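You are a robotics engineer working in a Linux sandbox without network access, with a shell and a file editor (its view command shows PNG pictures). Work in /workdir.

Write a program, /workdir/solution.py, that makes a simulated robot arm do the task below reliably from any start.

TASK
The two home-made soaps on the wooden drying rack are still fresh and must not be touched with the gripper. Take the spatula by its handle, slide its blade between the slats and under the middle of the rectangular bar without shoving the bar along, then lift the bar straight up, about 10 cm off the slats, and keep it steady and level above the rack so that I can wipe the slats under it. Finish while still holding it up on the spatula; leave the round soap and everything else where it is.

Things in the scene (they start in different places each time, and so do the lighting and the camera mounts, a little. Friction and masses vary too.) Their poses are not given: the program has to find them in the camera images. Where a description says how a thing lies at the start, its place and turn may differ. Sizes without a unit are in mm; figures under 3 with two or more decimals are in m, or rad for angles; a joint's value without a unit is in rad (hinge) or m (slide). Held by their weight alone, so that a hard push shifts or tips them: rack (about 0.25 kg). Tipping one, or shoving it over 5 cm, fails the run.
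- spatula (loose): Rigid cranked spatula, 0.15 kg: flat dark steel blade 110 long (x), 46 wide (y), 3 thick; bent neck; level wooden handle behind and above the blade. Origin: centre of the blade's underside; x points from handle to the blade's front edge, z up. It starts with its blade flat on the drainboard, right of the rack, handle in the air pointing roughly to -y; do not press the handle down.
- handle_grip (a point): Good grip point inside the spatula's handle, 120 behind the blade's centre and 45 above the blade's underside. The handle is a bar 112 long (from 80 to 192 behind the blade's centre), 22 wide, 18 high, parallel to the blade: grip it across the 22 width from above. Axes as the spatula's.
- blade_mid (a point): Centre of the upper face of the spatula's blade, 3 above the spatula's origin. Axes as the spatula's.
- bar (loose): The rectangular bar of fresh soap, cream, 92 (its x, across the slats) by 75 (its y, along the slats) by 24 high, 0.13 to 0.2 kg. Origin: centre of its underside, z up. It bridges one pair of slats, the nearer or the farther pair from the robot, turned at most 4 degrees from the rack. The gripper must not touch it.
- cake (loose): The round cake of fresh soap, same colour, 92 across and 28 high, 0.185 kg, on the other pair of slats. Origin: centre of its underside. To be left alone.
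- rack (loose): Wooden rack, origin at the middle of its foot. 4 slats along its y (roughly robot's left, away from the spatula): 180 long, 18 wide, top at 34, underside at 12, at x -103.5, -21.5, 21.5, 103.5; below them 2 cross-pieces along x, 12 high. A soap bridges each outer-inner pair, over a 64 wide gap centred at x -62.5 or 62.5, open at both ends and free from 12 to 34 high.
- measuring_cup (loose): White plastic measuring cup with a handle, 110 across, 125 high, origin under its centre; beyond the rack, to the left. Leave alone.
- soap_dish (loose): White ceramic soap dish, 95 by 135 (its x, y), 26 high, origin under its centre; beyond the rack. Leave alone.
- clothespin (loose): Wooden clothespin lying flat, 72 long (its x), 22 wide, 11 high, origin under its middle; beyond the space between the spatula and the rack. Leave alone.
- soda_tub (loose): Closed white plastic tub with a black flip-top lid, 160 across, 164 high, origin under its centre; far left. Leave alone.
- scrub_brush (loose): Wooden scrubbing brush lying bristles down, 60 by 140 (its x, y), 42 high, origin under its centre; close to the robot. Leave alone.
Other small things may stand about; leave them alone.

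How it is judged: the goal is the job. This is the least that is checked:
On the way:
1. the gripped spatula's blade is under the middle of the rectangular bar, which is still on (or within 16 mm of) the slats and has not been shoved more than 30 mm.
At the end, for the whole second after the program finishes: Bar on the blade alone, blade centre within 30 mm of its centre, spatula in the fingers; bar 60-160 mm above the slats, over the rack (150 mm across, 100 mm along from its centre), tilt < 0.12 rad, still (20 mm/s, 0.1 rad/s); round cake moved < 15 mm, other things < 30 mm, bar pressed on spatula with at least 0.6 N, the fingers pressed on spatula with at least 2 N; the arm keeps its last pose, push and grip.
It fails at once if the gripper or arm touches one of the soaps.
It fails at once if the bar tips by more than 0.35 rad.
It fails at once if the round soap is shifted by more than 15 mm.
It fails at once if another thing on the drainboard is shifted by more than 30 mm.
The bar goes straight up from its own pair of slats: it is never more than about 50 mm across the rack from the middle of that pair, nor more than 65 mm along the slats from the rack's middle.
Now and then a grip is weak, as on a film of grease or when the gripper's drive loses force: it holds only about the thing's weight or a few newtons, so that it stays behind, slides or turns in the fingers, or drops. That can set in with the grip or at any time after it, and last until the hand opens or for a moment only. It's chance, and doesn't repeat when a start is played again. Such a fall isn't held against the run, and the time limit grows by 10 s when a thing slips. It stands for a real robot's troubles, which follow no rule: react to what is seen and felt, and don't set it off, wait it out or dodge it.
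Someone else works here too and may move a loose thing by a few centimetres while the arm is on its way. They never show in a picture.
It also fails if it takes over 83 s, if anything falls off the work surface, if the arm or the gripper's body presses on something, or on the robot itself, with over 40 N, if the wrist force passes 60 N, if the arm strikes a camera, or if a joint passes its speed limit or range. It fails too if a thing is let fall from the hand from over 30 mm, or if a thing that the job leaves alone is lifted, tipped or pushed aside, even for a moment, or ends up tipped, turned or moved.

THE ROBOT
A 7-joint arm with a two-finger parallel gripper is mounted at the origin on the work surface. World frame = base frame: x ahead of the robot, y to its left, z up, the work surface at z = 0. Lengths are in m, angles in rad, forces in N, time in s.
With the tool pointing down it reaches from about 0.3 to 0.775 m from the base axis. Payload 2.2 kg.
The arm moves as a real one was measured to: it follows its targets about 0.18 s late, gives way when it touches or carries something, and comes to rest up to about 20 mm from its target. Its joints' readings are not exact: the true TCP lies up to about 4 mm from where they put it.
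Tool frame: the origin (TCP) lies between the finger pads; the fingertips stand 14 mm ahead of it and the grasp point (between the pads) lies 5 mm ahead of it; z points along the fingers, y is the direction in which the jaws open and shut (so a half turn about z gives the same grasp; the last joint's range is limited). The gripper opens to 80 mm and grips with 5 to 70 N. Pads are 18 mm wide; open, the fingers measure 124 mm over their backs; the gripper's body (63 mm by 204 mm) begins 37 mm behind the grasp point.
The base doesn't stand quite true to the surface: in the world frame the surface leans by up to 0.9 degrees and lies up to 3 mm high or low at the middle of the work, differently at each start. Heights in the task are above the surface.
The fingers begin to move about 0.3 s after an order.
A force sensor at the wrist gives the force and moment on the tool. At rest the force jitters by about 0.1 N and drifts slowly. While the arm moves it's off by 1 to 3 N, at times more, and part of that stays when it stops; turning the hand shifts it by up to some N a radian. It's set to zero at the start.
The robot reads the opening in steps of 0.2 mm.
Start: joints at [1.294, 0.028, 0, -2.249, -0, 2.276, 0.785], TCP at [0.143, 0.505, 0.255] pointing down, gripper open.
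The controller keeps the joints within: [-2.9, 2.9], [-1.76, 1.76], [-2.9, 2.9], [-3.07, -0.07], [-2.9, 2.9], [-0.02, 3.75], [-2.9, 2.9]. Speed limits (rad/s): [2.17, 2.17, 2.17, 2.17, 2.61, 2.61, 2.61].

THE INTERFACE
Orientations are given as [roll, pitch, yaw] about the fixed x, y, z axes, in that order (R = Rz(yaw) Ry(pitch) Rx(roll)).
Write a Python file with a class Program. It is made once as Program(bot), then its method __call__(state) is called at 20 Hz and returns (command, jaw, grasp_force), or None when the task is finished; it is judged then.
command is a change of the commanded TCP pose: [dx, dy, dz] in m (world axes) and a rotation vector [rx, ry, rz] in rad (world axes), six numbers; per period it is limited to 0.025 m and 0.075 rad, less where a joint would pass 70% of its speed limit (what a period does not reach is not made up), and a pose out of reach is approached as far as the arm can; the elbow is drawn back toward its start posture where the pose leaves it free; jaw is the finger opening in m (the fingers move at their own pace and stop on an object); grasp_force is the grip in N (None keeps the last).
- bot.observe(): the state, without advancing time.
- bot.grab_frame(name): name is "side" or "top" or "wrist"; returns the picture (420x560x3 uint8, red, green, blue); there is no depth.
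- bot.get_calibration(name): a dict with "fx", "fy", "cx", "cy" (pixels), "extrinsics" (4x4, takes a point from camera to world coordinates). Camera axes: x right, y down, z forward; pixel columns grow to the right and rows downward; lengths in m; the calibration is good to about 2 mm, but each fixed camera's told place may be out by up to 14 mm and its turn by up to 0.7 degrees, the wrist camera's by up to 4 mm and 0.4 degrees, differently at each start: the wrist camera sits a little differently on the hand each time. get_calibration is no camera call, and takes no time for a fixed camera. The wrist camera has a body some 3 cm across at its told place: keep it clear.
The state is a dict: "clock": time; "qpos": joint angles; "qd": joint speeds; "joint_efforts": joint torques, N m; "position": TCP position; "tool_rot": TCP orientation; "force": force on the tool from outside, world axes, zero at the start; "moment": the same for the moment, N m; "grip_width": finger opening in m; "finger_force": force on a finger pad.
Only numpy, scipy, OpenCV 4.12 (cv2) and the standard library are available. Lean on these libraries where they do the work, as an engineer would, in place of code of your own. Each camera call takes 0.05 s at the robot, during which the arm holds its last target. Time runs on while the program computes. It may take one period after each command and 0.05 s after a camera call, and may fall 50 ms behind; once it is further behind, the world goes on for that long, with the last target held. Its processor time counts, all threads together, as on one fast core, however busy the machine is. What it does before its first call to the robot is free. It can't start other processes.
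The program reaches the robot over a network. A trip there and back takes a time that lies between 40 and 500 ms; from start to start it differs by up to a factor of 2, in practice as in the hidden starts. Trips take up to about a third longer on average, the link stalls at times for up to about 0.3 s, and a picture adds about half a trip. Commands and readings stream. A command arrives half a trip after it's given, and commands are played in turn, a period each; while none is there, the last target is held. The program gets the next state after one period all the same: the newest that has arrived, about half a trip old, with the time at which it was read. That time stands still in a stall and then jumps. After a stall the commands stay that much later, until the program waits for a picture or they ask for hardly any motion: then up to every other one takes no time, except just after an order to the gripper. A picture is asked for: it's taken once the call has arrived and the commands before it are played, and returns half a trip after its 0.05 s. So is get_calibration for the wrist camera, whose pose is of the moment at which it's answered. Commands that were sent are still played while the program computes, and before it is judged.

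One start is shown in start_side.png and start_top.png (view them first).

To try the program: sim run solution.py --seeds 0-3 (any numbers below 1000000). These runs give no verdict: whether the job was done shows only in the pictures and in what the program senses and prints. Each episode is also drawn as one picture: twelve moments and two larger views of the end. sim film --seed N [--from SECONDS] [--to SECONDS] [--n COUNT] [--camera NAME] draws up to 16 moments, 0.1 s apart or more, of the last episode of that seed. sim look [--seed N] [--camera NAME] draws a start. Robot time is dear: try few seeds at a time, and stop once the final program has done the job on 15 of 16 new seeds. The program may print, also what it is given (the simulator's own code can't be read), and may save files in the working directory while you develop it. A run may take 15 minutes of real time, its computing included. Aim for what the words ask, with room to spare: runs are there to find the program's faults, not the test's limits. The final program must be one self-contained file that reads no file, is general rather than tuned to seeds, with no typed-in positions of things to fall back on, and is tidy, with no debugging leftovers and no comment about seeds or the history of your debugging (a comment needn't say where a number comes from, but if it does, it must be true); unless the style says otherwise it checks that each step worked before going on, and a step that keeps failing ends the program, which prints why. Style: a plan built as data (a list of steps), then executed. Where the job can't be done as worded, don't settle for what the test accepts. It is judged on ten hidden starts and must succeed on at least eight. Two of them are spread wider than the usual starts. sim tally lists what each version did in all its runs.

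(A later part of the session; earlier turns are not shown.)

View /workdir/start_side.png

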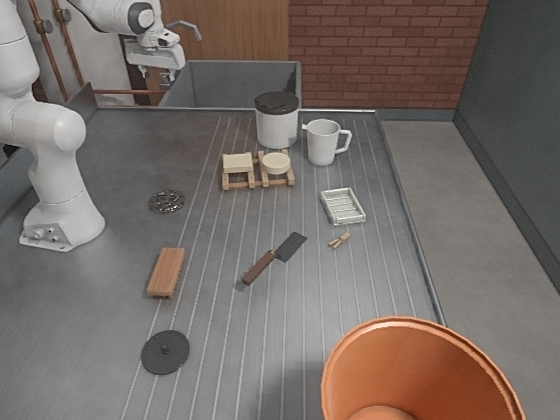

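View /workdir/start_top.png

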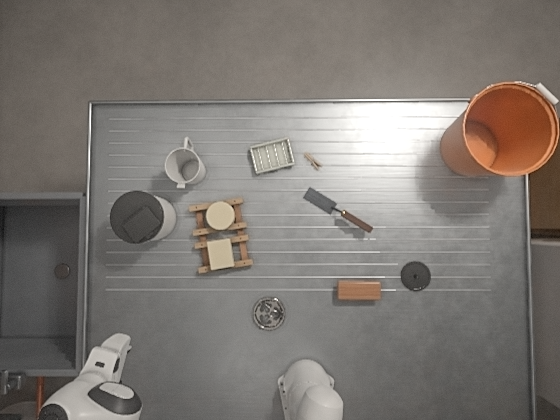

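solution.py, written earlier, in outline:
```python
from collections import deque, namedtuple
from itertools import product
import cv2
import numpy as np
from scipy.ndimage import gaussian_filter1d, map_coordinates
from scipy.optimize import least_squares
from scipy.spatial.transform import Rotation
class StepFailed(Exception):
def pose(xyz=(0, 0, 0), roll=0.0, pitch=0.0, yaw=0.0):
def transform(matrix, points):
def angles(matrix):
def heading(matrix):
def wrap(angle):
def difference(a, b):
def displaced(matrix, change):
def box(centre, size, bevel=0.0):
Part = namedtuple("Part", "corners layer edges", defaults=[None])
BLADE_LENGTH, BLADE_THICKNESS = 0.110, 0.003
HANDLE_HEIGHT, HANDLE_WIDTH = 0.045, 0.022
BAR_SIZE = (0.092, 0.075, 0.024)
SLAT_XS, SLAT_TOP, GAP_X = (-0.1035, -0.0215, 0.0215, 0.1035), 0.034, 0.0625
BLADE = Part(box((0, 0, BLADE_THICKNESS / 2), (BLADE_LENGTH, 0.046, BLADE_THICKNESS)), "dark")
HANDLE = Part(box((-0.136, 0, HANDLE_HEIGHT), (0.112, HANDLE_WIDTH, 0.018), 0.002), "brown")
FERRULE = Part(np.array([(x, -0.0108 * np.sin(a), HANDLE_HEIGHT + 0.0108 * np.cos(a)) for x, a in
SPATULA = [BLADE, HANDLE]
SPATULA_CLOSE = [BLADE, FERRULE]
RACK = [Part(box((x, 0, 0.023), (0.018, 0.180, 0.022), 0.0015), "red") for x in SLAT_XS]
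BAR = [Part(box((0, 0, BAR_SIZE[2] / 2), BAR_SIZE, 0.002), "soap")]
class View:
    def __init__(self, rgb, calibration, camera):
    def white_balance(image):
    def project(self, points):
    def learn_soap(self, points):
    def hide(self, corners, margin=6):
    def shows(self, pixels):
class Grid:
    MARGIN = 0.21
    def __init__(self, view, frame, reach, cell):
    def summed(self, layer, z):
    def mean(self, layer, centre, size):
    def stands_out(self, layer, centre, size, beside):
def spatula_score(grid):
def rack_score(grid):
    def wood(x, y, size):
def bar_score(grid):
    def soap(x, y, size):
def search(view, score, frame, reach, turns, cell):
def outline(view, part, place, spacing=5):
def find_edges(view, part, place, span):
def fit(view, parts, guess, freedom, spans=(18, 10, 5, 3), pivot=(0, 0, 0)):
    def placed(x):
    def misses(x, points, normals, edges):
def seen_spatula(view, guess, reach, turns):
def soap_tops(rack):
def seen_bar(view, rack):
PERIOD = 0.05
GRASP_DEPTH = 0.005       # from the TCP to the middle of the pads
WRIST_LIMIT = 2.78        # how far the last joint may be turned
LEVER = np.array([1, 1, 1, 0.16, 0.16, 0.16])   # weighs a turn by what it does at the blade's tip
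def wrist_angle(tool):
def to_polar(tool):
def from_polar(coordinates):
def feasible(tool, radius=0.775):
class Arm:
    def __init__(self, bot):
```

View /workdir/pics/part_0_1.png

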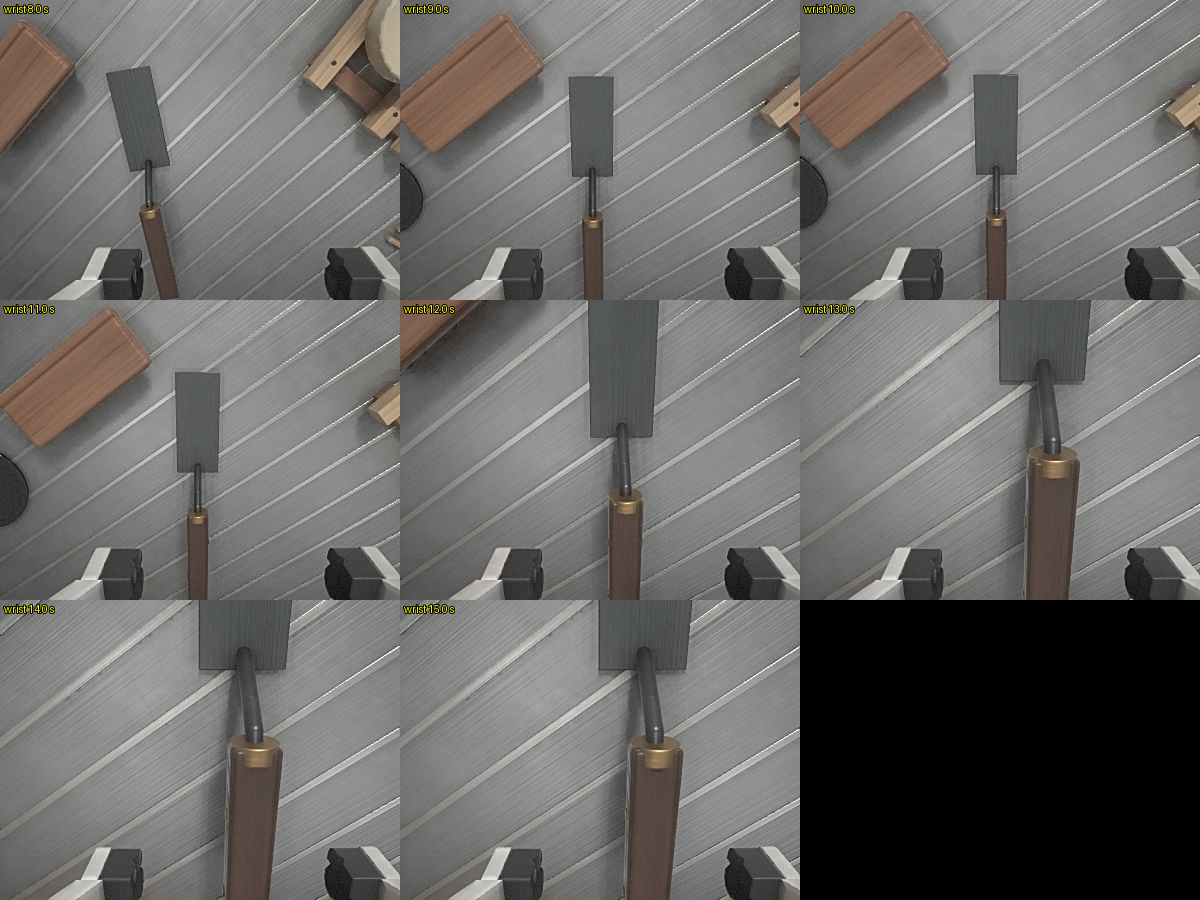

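```bash
cd /workdir; cat > dev/t6.py <<'E'
import sys,pickle; sys.path.insert(0,'.')
from solution import *
np.set_printoptions(precision=4,suppress=True,linewidth=200)
R=pickle.load(open('data/s0a.pkl','rb')); log,sh=pickle.load(open('data/probe0.pkl','rb'))
rack=[f for f in R['fits'] if f[1]=='rack'][-1][3]; rack1=[f for f in R['fits'] if f[1]=='rack'][0][3]; grip=R['log'][400][4]
sp={f[0]:f[3] for f in R['fits'] if f[1]=='spat'}
obs=[]
def add(im,c,cam,st,parts,g,k,hide=False):
    v=View(im,c,cam); tool=pose(st['position'],*st['tool_rot'])
    if hide:
        for p in SPATULA: v.hide(transform(tool@grip,p.corners))
    F,s=fit(v,parts,g,np.array([.01,.01,.01,.03,.03,.05]),spans=(20,20,10,5,3))
    m=[find_edges(v,p,F,2) for p in parts]; P,N,Ed,fo=map(np.concatenate,zip(*m)); obs.append((k,tool,P[fo],N[fo],Ed[fo])); print(k,F[:3,3]*1e3,angles(F),s,cam[:3,3],round(heading(tool),2))
    return np.linalg.inv(tool)@cam
for i in(1,8,11,12,13): n,im,c,cam,st=R['frames'][i]; M=add(im,c,cam,st,RACK,rack1 if i==1 else rack,0,i>1)
for i in(2,3,4): n,im,c,cam,st=R['frames'][i]; add(im,c,cam,st,SPATULA if i==2 else SPATULA_CLOSE,sp[i],1)
n,im,c,st=sh[3]; add(im,c,c['extrinsics'],st,RACK,rack1,0)
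for i,g in((6,sp[2]),(7,sp[2]),(8,pose((0,.008,0))@sp[2])): n,im,c,st=sh[i]; add(im,c,c['extrinsics'],st,SPATULA,g,1)
def res(x,w):
    out=[]
    x=x*w; Mx=M@displaced(np.eye(4),x[:6]); K=np.array([[c['fx']*(1+x[6]),0,c['cx']+455*x[8]],[0,c['fy']*(1+x[6]+x[7]),c['cy']+455*x[9]],[0,0,1]])
    T=[displaced(rack,x[10:16]),displaced(sp[4],x[16:22])]
    for k,tool,P,N,Ed in obs:
        q=transform(np.linalg.inv(tool@Mx)@T[k],P)@K.T; out.append(np.sum((q[:,:2]/q[:,2:]-Ed)*N,1))
    return out
for name,idx in(('none',[]),('ext',range(6)),('ext+f',range(8)),('all',range(10))):
    w=np.zeros(22); w[10:]=1; w[list(idx)]=1
    x=least_squares(lambda x:np.r_[np.concatenate(res(x,w)),x*1e-3],np.zeros(22)).x
    print(name,x[:10]*1e3,np.array([r.std() for r in res(x,w)]).round(2)); print(angles(displaced(rack,x[10:16])),displaced(rack,x[10:16])[:3,3],angles(displaced(sp[4],x[16:22])),displaced(sp[4],x[16:22])[:3,3])
E
python3 dev/t6.py
```

```text
0 [616.1042  59.6436   4.9654] [-0.0145 -0.0014 -0.2078] [0.6354 0.7579 0.6842 0.4583] [0.6413 0.185  0.3548] 1.36
0 [620.0152  64.9834   1.902 ] [-0.0103 -0.0062 -0.2022] [0.     0.9091 0.5981 0.8205] [0.6593 0.0381 0.2087] 1.35
0 [621.1846  66.6677   1.1243] [-0.0135 -0.0081 -0.2012] [0.     0.9773 0.7941 0.75  ] [0.6566 0.0111 0.1491] 1.35
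0 [620.3359  67.1899   2.1375] [-0.0091 -0.0063 -0.2021] [0.     1.     0.7157 0.825 ] [0.6581 0.0334 0.1464] 1.34
0 [620.244   66.0578   2.8299] [-0.0147  0.0032 -0.2021] [0.     1.     0.72   0.8442] [0.6613 0.0284 0.1718] 1.35
1 [ 491.8786 -232.0827   -0.3659] [0.0104 0.0007 1.3368] [0.9875 0.9815] [ 0.5038 -0.1555  0.335 ] 1.34
1 [ 497.5653 -226.8807   -2.3625] [0.0108 0.0137 1.3427] [0.8955 1.    ] [ 0.4724 -0.2618  0.1738] 1.34
1 [ 498.621  -225.5613   -1.3066] [0.0131 0.001  1.3407] [0.9205 0.9688] [ 0.4774 -0.2562  0.1249] 1.34
0 [617.3497  54.4467   6.4541] [-0.0139 -0.0076 -0.207 ] [0.7333 0.4444 0.6076 0.    ] [0.4309 0.2223 0.3749] 1.56
1 [ 495.5398 -233.9573   -5.1256] [ 0.0073 -0.0127  1.3446] [0.8571 0.9452] [ 0.433  -0.2715  0.3253] 1.55
1 [ 490.6295 -228.1913   -1.4991] [ 0.0225 -0.0031  1.331 ] [0.9438 1.    ] [ 0.5264 -0.2861  0.324 ] 0.01
1 [ 493.346  -222.6111   -2.5333] [ 0.0042 -0.0127  1.3314] [0.9367 0.9459] [ 0.5138 -0.3165  0.3262] -1.49
none [0. 0. 0. 0. 0. 0. 0. 0. 0. 0.] [4.57 1.36 3.3  1.93 1.22 5.24 3.6  6.26 5.87 4.8  6.03 4.66]
[ 0.0112 -0.0042 -0.1941] [0.6198 0.0663 0.0033] [-0.0179  0.0815  1.3407] [ 0.4966 -0.226  -0.0009]
ext [ -3.9936   5.0248   5.9546  34.7032  11.9013 -10.8676   0.      -0.       0.       0.    ] [1.09 1.27 0.99 1.33 1.08 2.27 0.79 1.65 1.32 1.48 0.75 1.04]
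[ 0.026  -0.0023 -0.1922] [ 0.6173  0.0654 -0.0004] [0.0032 0.0057 1.3441] [ 0.4946 -0.2271 -0.0048]
ext+f [ -3.753    5.4105   6.5657  35.1932  11.1306 -11.6791  -8.22     0.0037   0.      -0.    ] [0.86 1.14 0.97 1.4  1.02 2.32 0.79 1.64 1.54 1.36 0.75 1.03]
[ 0.0286  0.0012 -0.192 ] [0.6173 0.0653 0.0005] [0.0032 0.0042 1.3446] [ 0.4947 -0.2271 -0.0041]
all [ -3.867    4.9776   7.3242  44.2032  -2.9378 -12.8166 -12.9529  -1.093  -14.4958 -11.072 ] [0.94 1.07 0.89 1.36 1.11 2.11 0.78 1.45 1.17 1.23 1.05 0.98]
[ 0.031   0.0092 -0.1915] [0.617  0.0655 0.0009] [0.0039 0.0027 1.3444] [ 0.4947 -0.2269 -0.0043]
```

```bash
cd /workdir; cat > dev/kin.py <<'E'
import sys,pickle; sys.path.insert(0,'.')
from solution import *
np.set_printoptions(precision=4,suppress=True,linewidth=200)
DH=[(0,.333,0),(0,0,-1),(0,.316,1),(.0825,0,1),(-.0825,.384,-1),(0,0,1),(.088,0,1)]
L=[pose((a,0,0),al*np.pi/2)@pose((0,0,d)) for a,d,al in DH]
def rz(q): c,s=np.cos(q),np.sin(q); return np.array([[c,-s,0,0],[s,c,0,0],[0,0,1,0],[0,0,0,1]])
END=pose((0,0,.2104),yaw=-np.pi/4)
def fk(q):
    T=np.eye(4); F=[]
    for l,a in zip(L,q): T=T@l@rz(a); F.append(T)
    T=T@END; F=np.array(F)
    return T,np.vstack([np.cross(F[:,:3,2],T[:3,3]-F[:,:3,3]).T,F[:,:3,2].T])
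E
cat > dev/t7.py <<'E'
from kin import *
R=pickle.load(open(sys.argv[1],'rb')); log=R['log']
for k in(0,300,600): st=log[k][0]; print(np.linalg.inv(fk(st['qpos'])[0])[:3]@np.r_[st['position'],1],difference(fk(st['qpos'])[0],pose(st['position'],*st['tool_rot']))[3:])
Q=np.array([l[0]['qpos'] for l in log]); QD=np.array([l[0]['qd'] for l in log]); t=np.array([l[0]['clock'] for l in log]); TA=np.array([l[0]['joint_efforts'] for l in log])
C=[];n=len(log);idx=[0,1,3,4,5,6]
for i,l in enumerate(log):
    q=Q[min(i+7,n-1)].copy()
    for _ in range(4): T,J=fk(q); q[idx]+=np.linalg.solve(J[:,idx],difference(l[3],T))
    C.append(q)
C=np.array(C); pickle.dump((t,Q,QD,C,TA),open('data/j.pkl','wb'))
d=3
E=C[:-d]-Q[d:]; V=QD[d:]
for j in range(7):
    m=(np.abs(V[:,j])>.006)&(np.abs(V[:,j])<.25); A=np.c_[np.sign(V[m,j]),V[m,j],np.ones(m.sum())]
    x=least_squares(lambda x:A@x-E[m,j],np.zeros(3),loss='soft_l1',f_scale=.001).x; print(j+1,x,np.median(np.abs(A@x-E[m,j])),m.sum())
im=np.full((7*220,1800,3),255,np.uint8)
for j in range(7):
    y=j*220+110; cv2.line(im,(0,y),(1800,y),(200,200,200))
    for k in(-.02,.02): cv2.line(im,(0,int(y-k*2000)),(1800,int(y-k*2000)),(230,230,230))
    for s,c in((E[:,j]*2000,(0,0,255)),(V[:,j]*400,(255,0,0))):
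        cv2.polylines(im,[np.c_[np.arange(len(s))*1800/len(s),y-np.clip(s,-108,108)].astype(np.int32)],False,c,1,cv2.LINE_AA)
cv2.imwrite('m.png',im)
E
python3 dev/t7.py data/s0a.pkl
```

View /workdir/m.png

```text
[ 0.     -0.     -0.0048] [0. 0. 0.]
[ 0.      0.     -0.0048] [-0.  0.  0.]
[ 0.     -0.     -0.0048] [0. 0. 0.]
1 [0.0021 0.2683 0.0004] 0.004044023153218187 375
2 [ 0.0182  0.3693 -0.0117] 0.008951706586782265 312
3 [ 0.0001  0.1931 -0.0001] 0.0014620846465495303 414
4 [0.0176 0.3426 0.0116] 0.00977512226731296 234
5 [0.0239 0.4701 0.0044] 0.007431013364560259 360
6 [ 0.0211  0.3433 -0.0227] 0.010769261014549007 333
7 [ 0.0346  0.4117 -0.002 ] 0.009567329055790063 270
```

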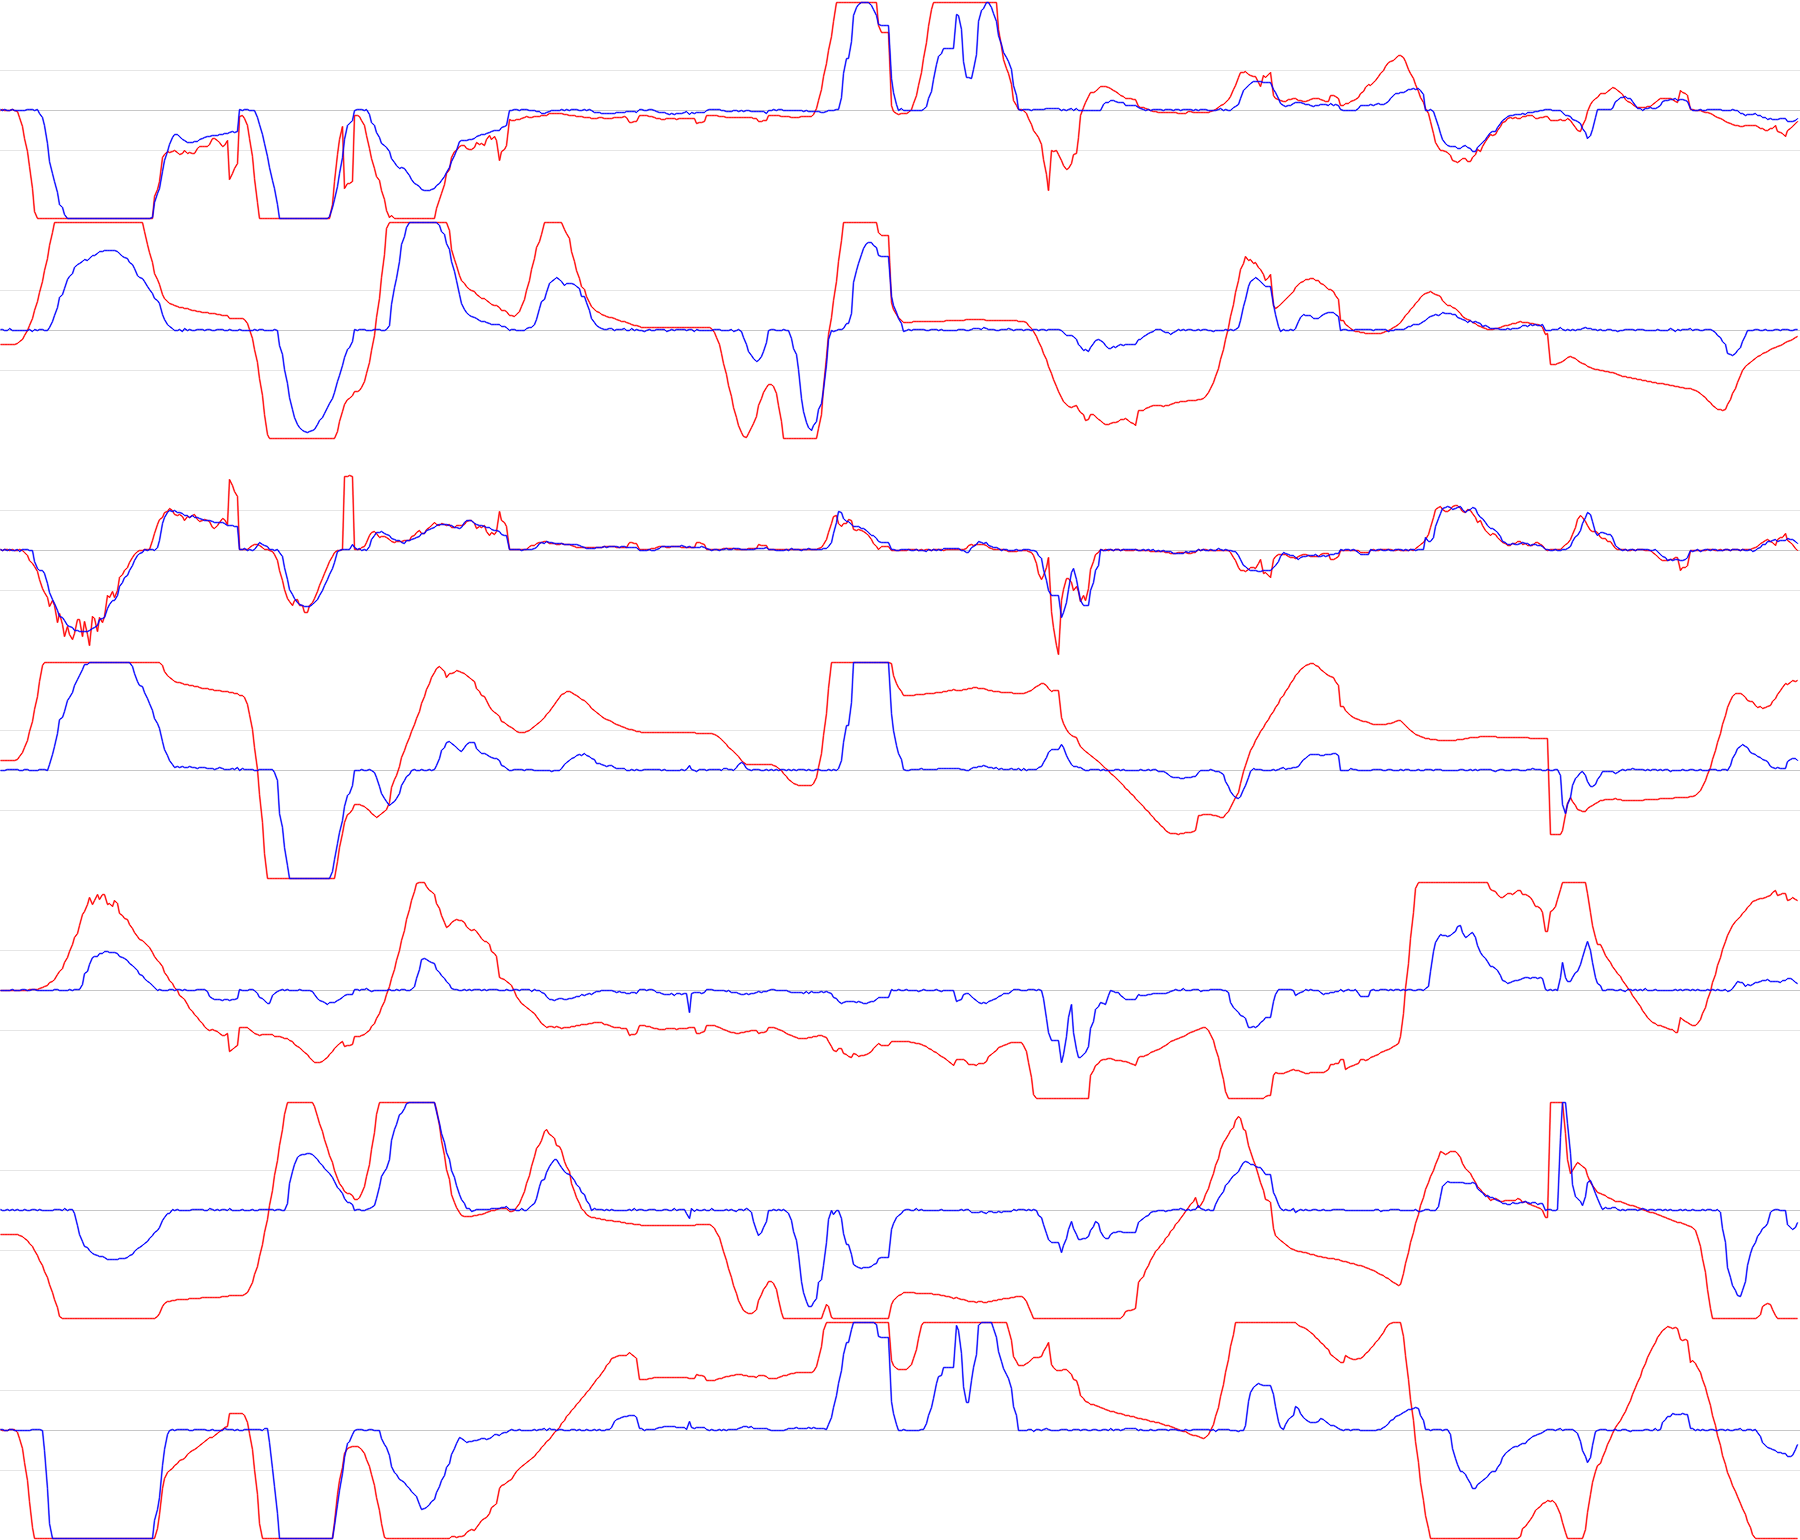

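```bash
cd /workdir; sed -i 's/\.2104/.2056/' dev/kin.py; sed -i 's/s,c in((E\[:,j\]\*2000/s,c in((E[:,j]*1500/; s/k\*2000/k*1500/g' dev/t7.py; python3 dev/t7.py data/s0a.pkl; python3 -c "
import pickle,numpy as np
np.set_printoptions(precision=1,suppress=True,linewidth=220)
t,Q,QD,C,TA=pickle.load(open('data/j.pkl','rb'))
for i in range(560,len(t)-3,5): print(round(t[i],2),(C[i]-Q[i+3])*1e3,QD[i+3]*1e3,(Q[i+3]-Q[560])*1e3)
"
```

View /workdir/m.png

```text
[ 0. -0.  0.] [0. 0. 0.]
[ 0.  0. -0.] [-0.  0.  0.]
[ 0.  0. -0.] [0. 0. 0.]
1 [ 0.0012  0.27   -0.0004] 0.0038830360990134262 375
2 [ 0.0197  0.3521 -0.0037] 0.00881749158632908 312
3 [ 0.0001  0.1931 -0.0001] 0.0014620846465495303 414
4 [0.0188 0.314  0.0119] 0.008061271998959861 234
5 [0.0236 0.4908 0.0046] 0.007830132102007057 360
6 [ 0.0207  0.3453 -0.014 ] 0.010701333643999625 333
7 [ 0.0353  0.4139 -0.0023] 0.010736232788809474 270
34.99 [ 25.   10.8   0.   25.  -27.8 -29.6  57.1] [40.3  0.5  0.3 -1.5  1.6  1.  36.2] [ 5.2  0.  -0.  -0.   0.   0.   4.2]
35.21 [16.  18.8  0.  20.3 25.3 -8.  15.5] [51.4 10.   0.5 -2.3  0.4 -1.2 52.2] [17.2  1.2 -0.  -0.   0.   0.  16. ]
35.49 [  2.2  26.3   4.   16.9  87.3  14.4 -35.2] [39.5 20.8  0.  -1.  -1.2 -0.  24.4] [29.2  4.4 -0.   0.   0.   0.  27.7]
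35.74 [-17.6  26.7  20.3  16.2 120.4  30.8 -64.2] [-19.   38.9  57.9   1.  119.   -1.2   1.2] [30.1 12.   6.1 -0.  10.1  0.  28.5]
35.98 [-22.3  21.5  19.2  16.1 122.5  36.  -93.8] [-87.7  42.2 107.8  -2.3 134.2  70.8   0.7] [13.5 22.8 30.9  0.  45.8 11.1 28.5]
36.23 [ -26.    17.7   20.8   17.   118.    33.9 -117.1] [ -97.3   29.5  108.8    0.7  160.7   69.8 -103.6] [-8.1 31.4 55.5  0.  79.9 27.2 15.9]
36.5 [ -24.4   13.3   18.1   18.1   88.3   23.7 -108.9] [-103.3   19.5  105.6   -0.2  143.4   69.6 -145.7] [-32.6  37.5  81.5   0.  116.4  44.6 -14.1]
36.74 [-16.   10.2  10.   18.6  61.   15.  -88.7] [ -74.9   11.1   69.4    1.6   78.2   34.9 -121.5] [-54.6  41.5 103.2   0.  142.5  57.5 -47. ]
37.0 [-10.8  10.5   6.5  18.6  47.8  12.6 -72.3] [-44.8   3.3  44.3  -1.8  48.   24.6 -94.7] [-67.5  42.7 115.5   0.  156.1  64.2 -70.5]
37.23 [ -4.   12.3   2.1  18.5  48.5  11.9 -59. ] [-12.6   1.9  14.5  -1.8  18.7  14.5 -47.8] [-75.6  43.6 123.1   0.  164.3  69.8 -91.3]
37.49 [ -3.7  13.3   3.   18.4  47.8  11.3 -49.5] [ -9.1  11.6  18.1  -1.8  29.1  18.  -34.4] [ -78.2   45.2  126.8    0.   170.6   74.1 -101.3]
37.75 [ -4.6  12.3   3.7  18.2  42.    8.9 -40.4] [ -4.   13.9  12.6   0.5  30.1  19.5 -13.2] [ -79.9   48.   130.5   -0.   178.    78.7 -106.9]
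37.96 [ -3.5   7.7  -0.   18.   29.2   3.4 -35.3] [ 0.2 -2.4  0.   1.6 -0.4  0.7  1.8] [ -80.2   53.3  134.2   -0.   192.3   84.7 -108.4]
38.84 [ -5.1  -5.9   0.4 -28.4  50.4  89.3 -42.6] [ -0.5   6.7  -1.6 -13.9  31.1 181.8   2.6] [ -80.2   53.4  134.2   -0.1  192.7   87.  -108.4]
39.11 [ -6.6  -3.2   8.  -11.7  78.2  26.4 -68.5] [-23.3   0.7  22.  -39.5  31.3  64.1   0.7] [ -83.5   53.6  135.6  -21.   201.9  160.  -108.4]
39.33 [ -4.4  -6.8  14.5 -16.6  57.9  27.3 -49.7] [-56.8   5.4  80.8 -12.8 106.   33.4 -67.1] [ -92.8   54.   148.2  -24.2  218.5  166.1 -115.7]
39.61 [  6.5  -9.3   8.9 -12.1  22.7  15.5 -17.6] [  1.1  -0.8  36.3 -23.9  16.9  28.3  -0.7] [-103.3   54.5  164.6  -32.2  236.4  179.2 -126.3]
39.85 [ 10.4 -10.4   4.4 -10.7  13.4  12.6  -4.3] [ 2.3  1.4 38.6 -3.9  1.5  4.1 -0.1] [-103.3   54.5  173.4  -34.1  237.4  180.8 -126.3]
40.11 [  7.6 -12.4   0.  -11.2   4.4  10.5   7.1] [30.4 -0.7 -1.3  0.1 -0.9  1.1  0.8] [ -99.1   54.5  177.9  -35.4  237.5  182.2 -126.3]
40.35 [  1.7 -13.8  -0.  -11.3  -5.1   8.4  21.3] [12.1 -1.3 -0.6  1.1  0.7  1.  -1. ] [ -92.1   54.5  177.9  -35.4  237.5  182.2 -126.3]
40.59 [  1.5 -15.   -0.  -11.1 -14.4   6.2  36.5] [ 3.5 -0.4  0.2  0.8 -0.7 -2.   1.8] [ -91.3   54.5  177.9  -35.4  237.5  182.2 -126.3]
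40.83 [  5.6 -16.2  -4.6 -10.7 -18.3   4.   48.4] [ 11.4  -0.9 -10.8   0.4  -1.1   0.8   1.7] [ -90.1   54.5  177.5  -35.4  237.5  182.2 -126.3]
41.08 [  5.  -17.3  -4.6 -10.3 -20.4   1.7  51.2] [ 25.9   0.4 -25.   -0.6  -1.9  -0.2  41.5] [ -83.6   54.5  171.4  -35.4  237.5  182.2 -118.6]
41.35 [  8.4 -18.5  -8.8  -9.9 -16.   -0.5  45.6] [ 22.8   0.3 -22.7  -1.    0.7   0.9  37.6] [ -78.3   54.5  166.6  -35.4  237.5  182.2 -110.7]
42.08 [ -0.3 -20.5  -0.   -8.3 -16.8  -6.6  31.6] [-2.5  0.1  0.2 -0.8  1.  -1.5  0.4] [-70.   54.5 157.8 -35.4 237.5 182.2 -96.7]
42.32 [ -2.  -26.2   0.    4.3  -0.8 -42.1  12.4] [ 0.6  1.7 -0.1  0.5 -1.5  1.1  1. ] [-70.   54.5 157.8 -35.4 237.5 182.2 -96.6]
42.57 [ -4.9 -30.6  -0.   24.9  20.5 -95.2 -12.7] [ -1.2 -28.6  -0.9   0.6  -0.9 -46.6   0.8] [-70.   51.9 157.8 -35.4 237.5 181.2 -96.6]
42.83 [  -7.5  -20.1    0.    39.5   34.5 -100.1  -30.7] [  -1.   -58.7    1.1   40.2   15.  -201.6    0.1] [-70.   38.7 157.8 -32.7 237.8 145.2 -96.6]
43.08 [ -7.4  -8.1   0.   36.   41.5 -64.3 -45.8] [ -10.8   -1.6   -1.6   56.7   12.8 -139.8    0.9] [-72.1  30.1 157.8 -17.7 241.9  94.7 -96.6]
43.32 [ -8.9  -3.8   3.3  32.8  46.3 -44.4 -60.7] [-14.6  -1.    5.8  31.2  20.2 -55.9 -15.7] [-74.8  30.1 158.   -8.7 245.4  74.  -97. ]
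43.53 [ -8.7  -0.4   3.9  35.3  48.9 -42.1 -67.6] [-24.8  -1.5  22.6   6.6  20.4  -1.2 -48.8] [ -80.1   30.1  162.3   -4.   251.1   67.  -107. ]
43.82 [-12.9   2.4   8.1  44.1  48.5 -54.  -70. ] [-21.8   1.7  24.8   4.7  24.8  -0.8 -58.5] [ -84.    30.1  166.2   -3.3  254.7   67.  -115.8]
44.08 [ -5.2   5.3   0.   45.3  45.2 -53.1 -58.2] [-20.4   2.5  16.2  22.9  15.1 -31.6 -36.4] [ -93.2   30.1  175.2    3.8  263.5   56.2 -136.4]
```

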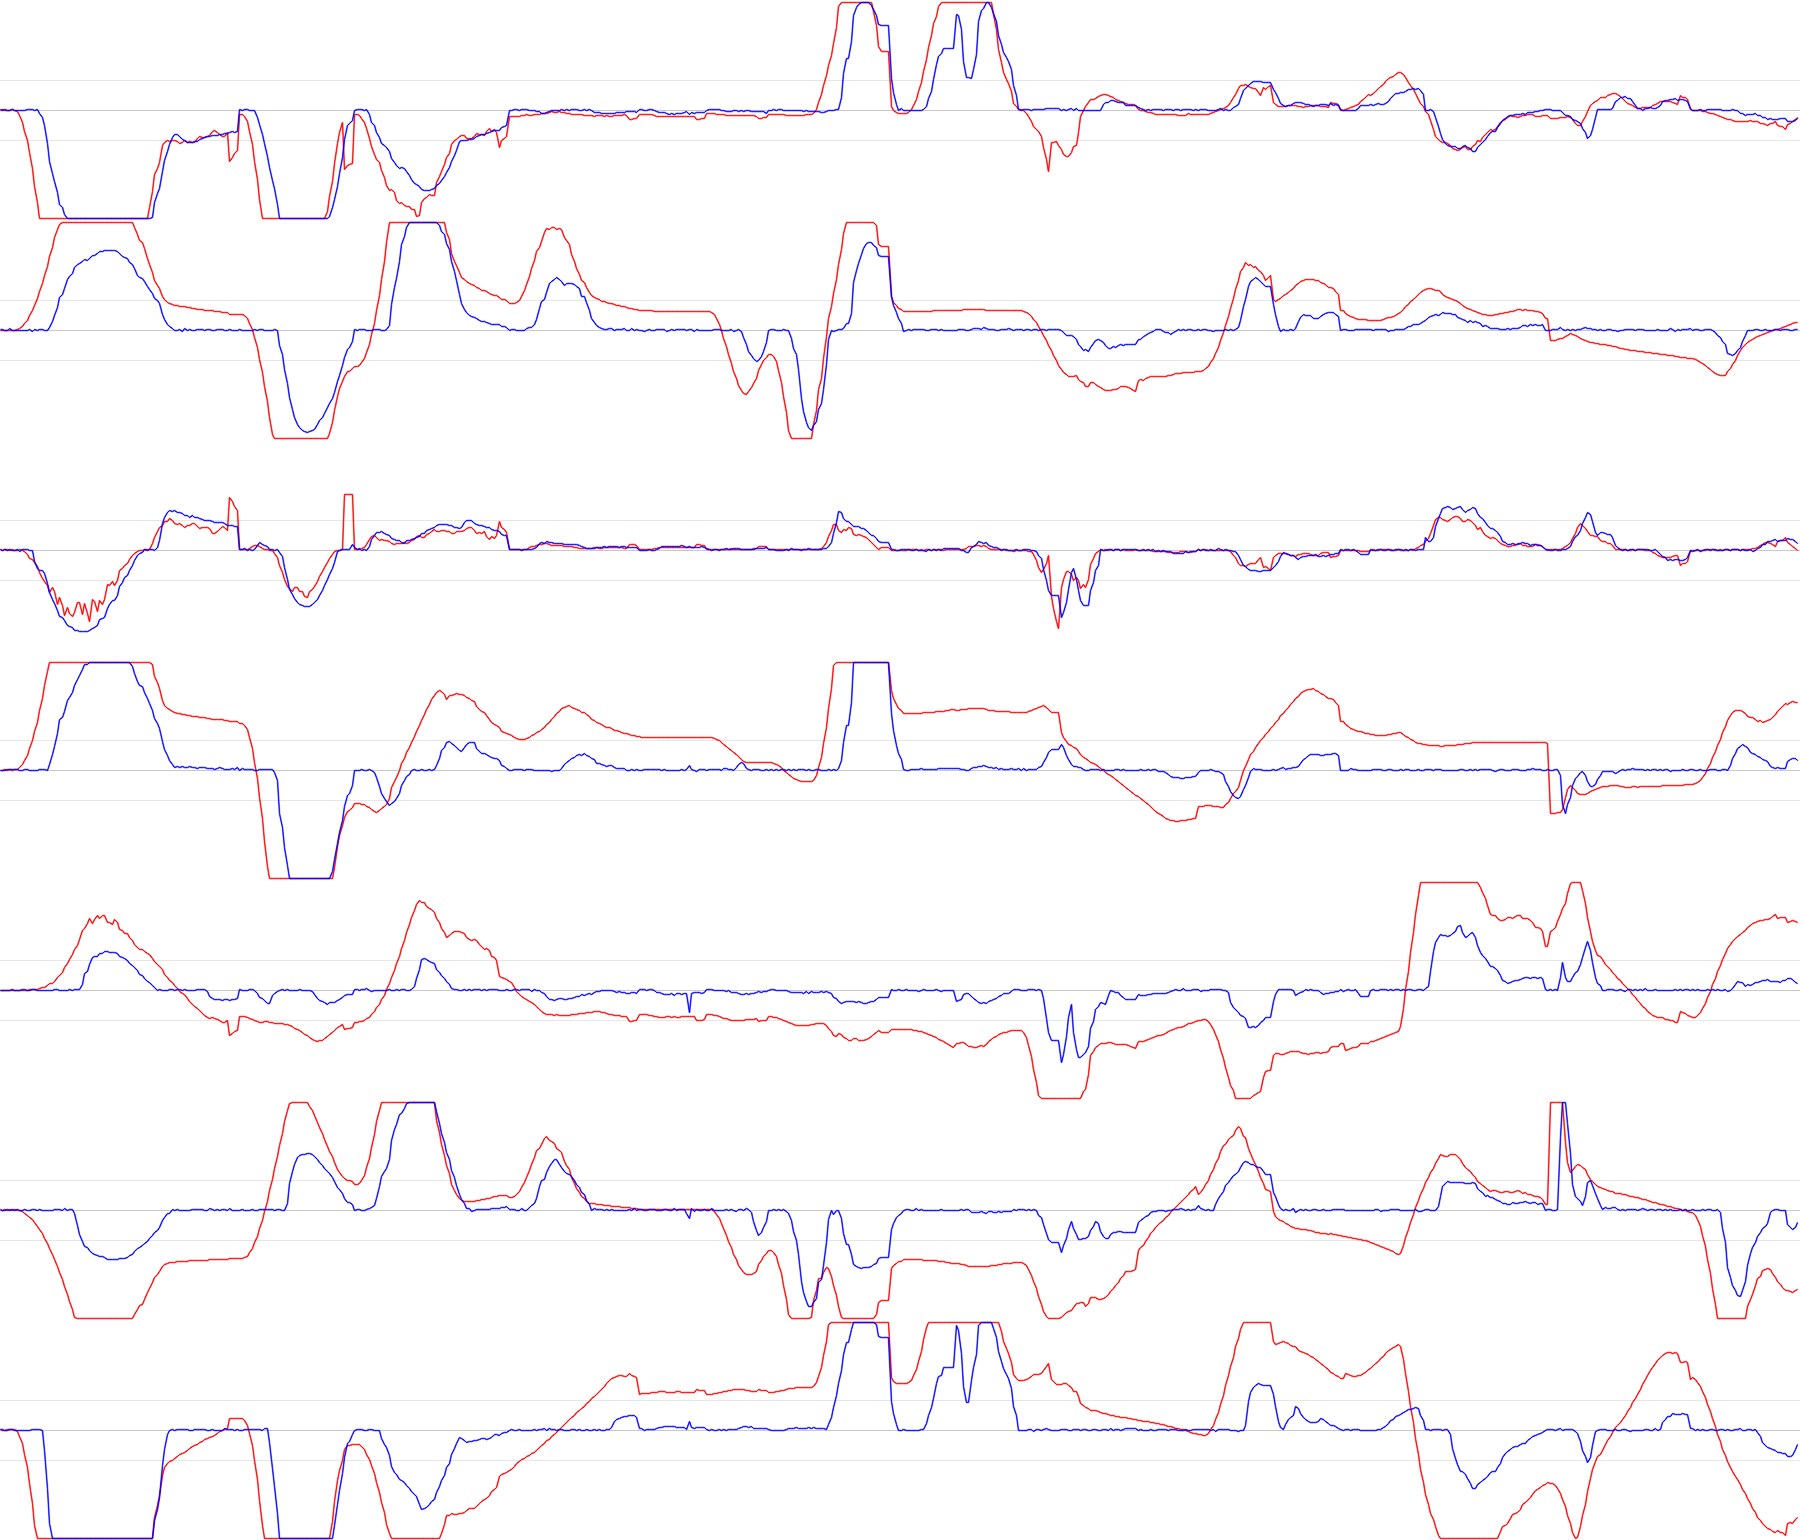

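```bash
cd /workdir; cat > dev/t8.py <<'E'
from kin import *
R=pickle.load(open(sys.argv[1],'rb')); log=R['log']
Q=np.array([l[0]['qpos'] for l in log]); QD=np.array([l[0]['qd'] for l in log]); t=np.array([l[0]['clock'] for l in log]); TA=np.array([l[0]['joint_efforts'] for l in log])
n=len(log); q0=np.array([1.294,0.028,0,-2.249,0,2.276,.785])
def cmds(k):
    q=Q[0].copy(); C=[]
    for l in log:
        T,J=fk(q); Ji=np.linalg.pinv(J); q=q+k*(np.eye(7)-Ji@J)@(q0-q)
        for _ in range(2): T,J=fk(q); q=q+np.linalg.pinv(J)@difference(l[3],T)
        C.append(q)
    return np.array(C)
for k in (0,.005,.01,.015,.02,.03,.05):
    C=cmds(k); print(k,np.std(C[:-7,2]-Q[7:,2]),(C[:-7,2]-Q[7:,2])[::40].round(3))
print(np.c_[t,TA,QD][560::8].round(2))
E
python3 dev/t8.py data/s0a.pkl
```

```text
0 0.13047871449870488 [-0.    -0.085 -0.221 -0.395 -0.456 -0.441 -0.405 -0.428 -0.533 -0.53  -0.511 -0.53  -0.53  -0.479 -0.462 -0.399 -0.389 -0.408]
0.005 0.10104196496006126 [-0.    -0.083 -0.197 -0.355 -0.433 -0.376 -0.299 -0.276 -0.316 -0.303 -0.264 -0.259 -0.253 -0.223 -0.193 -0.13  -0.118 -0.128]
0.01 0.09220588808659826 [-0.    -0.081 -0.177 -0.332 -0.43  -0.335 -0.236 -0.196 -0.224 -0.239 -0.212 -0.218 -0.226 -0.201 -0.169 -0.11  -0.099 -0.109]
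0.015 0.09054173907536109 [-0.    -0.079 -0.162 -0.319 -0.433 -0.305 -0.193 -0.15  -0.184 -0.224 -0.205 -0.216 -0.229 -0.198 -0.163 -0.105 -0.093 -0.103]
0.02 0.09157304422634345 [-0.    -0.077 -0.15  -0.313 -0.438 -0.28  -0.162 -0.122 -0.169 -0.225 -0.208 -0.219 -0.234 -0.196 -0.159 -0.102 -0.09  -0.1  ]
0.03 0.09504526381949432 [-0.    -0.073 -0.133 -0.31  -0.446 -0.242 -0.123 -0.094 -0.164 -0.235 -0.213 -0.223 -0.238 -0.19  -0.154 -0.1   -0.086 -0.097]
0.05 0.10031208596353779 [-0.    -0.067 -0.116 -0.318 -0.447 -0.197 -0.087 -0.078 -0.178 -0.245 -0.215 -0.227 -0.242 -0.182 -0.151 -0.099 -0.082 -0.095]
[[ 34.99   0.15 -46.49  -3.08  21.83  -0.22   1.95   0.52   0.03  -0.    -0.     0.     0.     0.     0.02]
 [ 35.39  -0.06 -46.23  -2.96  21.56  -0.12   1.67   0.52   0.05   0.01   0.    -0.     0.    -0.     0.05]
 [ 35.78  -1.3  -46.15  -1.88  21.3    1.51   2.31   0.39   0.     0.03   0.02   0.     0.05  -0.    -0.  ]
 [ 36.18  -1.83 -46.78  -1.55  21.25   1.4    2.75  -0.54  -0.09   0.04   0.11  -0.     0.14   0.07  -0.01]
 [ 36.58  -1.78 -46.93  -0.66  21.19   1.39   2.83  -0.53  -0.1    0.02   0.1    0.     0.14   0.07  -0.13]
 [ 37.    -1.57 -47.12   0.1   21.35   1.34   2.88  -0.52  -0.06   0.     0.05   0.     0.06   0.03  -0.11]
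 [ 37.4   -1.58 -47.07   0.38  21.35   1.34   2.91  -0.51  -0.01   0.     0.01  -0.     0.02   0.01  -0.05]
 [ 37.8   -1.62 -47.13   0.48  21.31   1.34   2.92  -0.51  -0.01   0.01   0.01   0.     0.03   0.02  -0.02]
 [ 38.8   -1.49 -47.25   0.5   21.26   1.33   2.93  -0.43   0.    -0.    -0.    -0.     0.     0.     0.  ]
 [ 39.19  -1.59 -47.42   0.67  20.11   1.35   2.9   -0.41  -0.02  -0.     0.01  -0.07   0.02   0.14   0.  ]
 [ 39.61  -1.28 -46.87   1.2   19.58   1.21   3.02  -0.5   -0.06   0.     0.09  -0.04   0.1    0.07  -0.07]
 [ 39.95  -0.4  -47.35   1.18  19.63   1.22   3.08  -0.21   0.     0.     0.04  -0.     0.     0.    -0.  ]
 [ 40.37  -0.38 -47.64   0.89  19.71   1.22   3.04   0.11   0.03   0.     0.     0.     0.     0.    -0.  ]
 [ 40.81  -0.15 -47.98   0.19  19.78   1.09   2.99   0.4    0.01  -0.    -0.    -0.    -0.     0.    -0.  ]
 [ 41.2   -0.15 -48.3   -0.04  19.95   0.97   2.94   0.52   0.03   0.    -0.02  -0.    -0.     0.     0.03]
 [ 42.08  -0.19 -48.93  -0.36  20.31   0.69   2.84   0.51   0.     0.    -0.     0.    -0.    -0.     0.  ]
 [ 42.48  -0.28 -49.27  -0.34  20.55   0.7    2.7    0.46   0.     0.    -0.     0.    -0.     0.     0.  ]
 [ 42.88  -1.5  -49.6   -0.02  22.08   1.24   1.93   0.13  -0.    -0.06  -0.     0.01  -0.    -0.17  -0.  ]
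 [ 43.28  -1.66 -49.74   0.88  22.62   1.41   2.    -0.38  -0.01  -0.     0.     0.04   0.01  -0.11   0.  ]
 [ 43.66  -1.66 -49.15   1.17  22.71   1.41   1.95  -0.52  -0.02  -0.     0.02   0.01   0.02  -0.01  -0.05]
 [ 44.08  -1.74 -48.87   1.32  22.97   1.41   1.92  -0.51  -0.03  -0.     0.03   0.03   0.03  -0.04  -0.07]]
```

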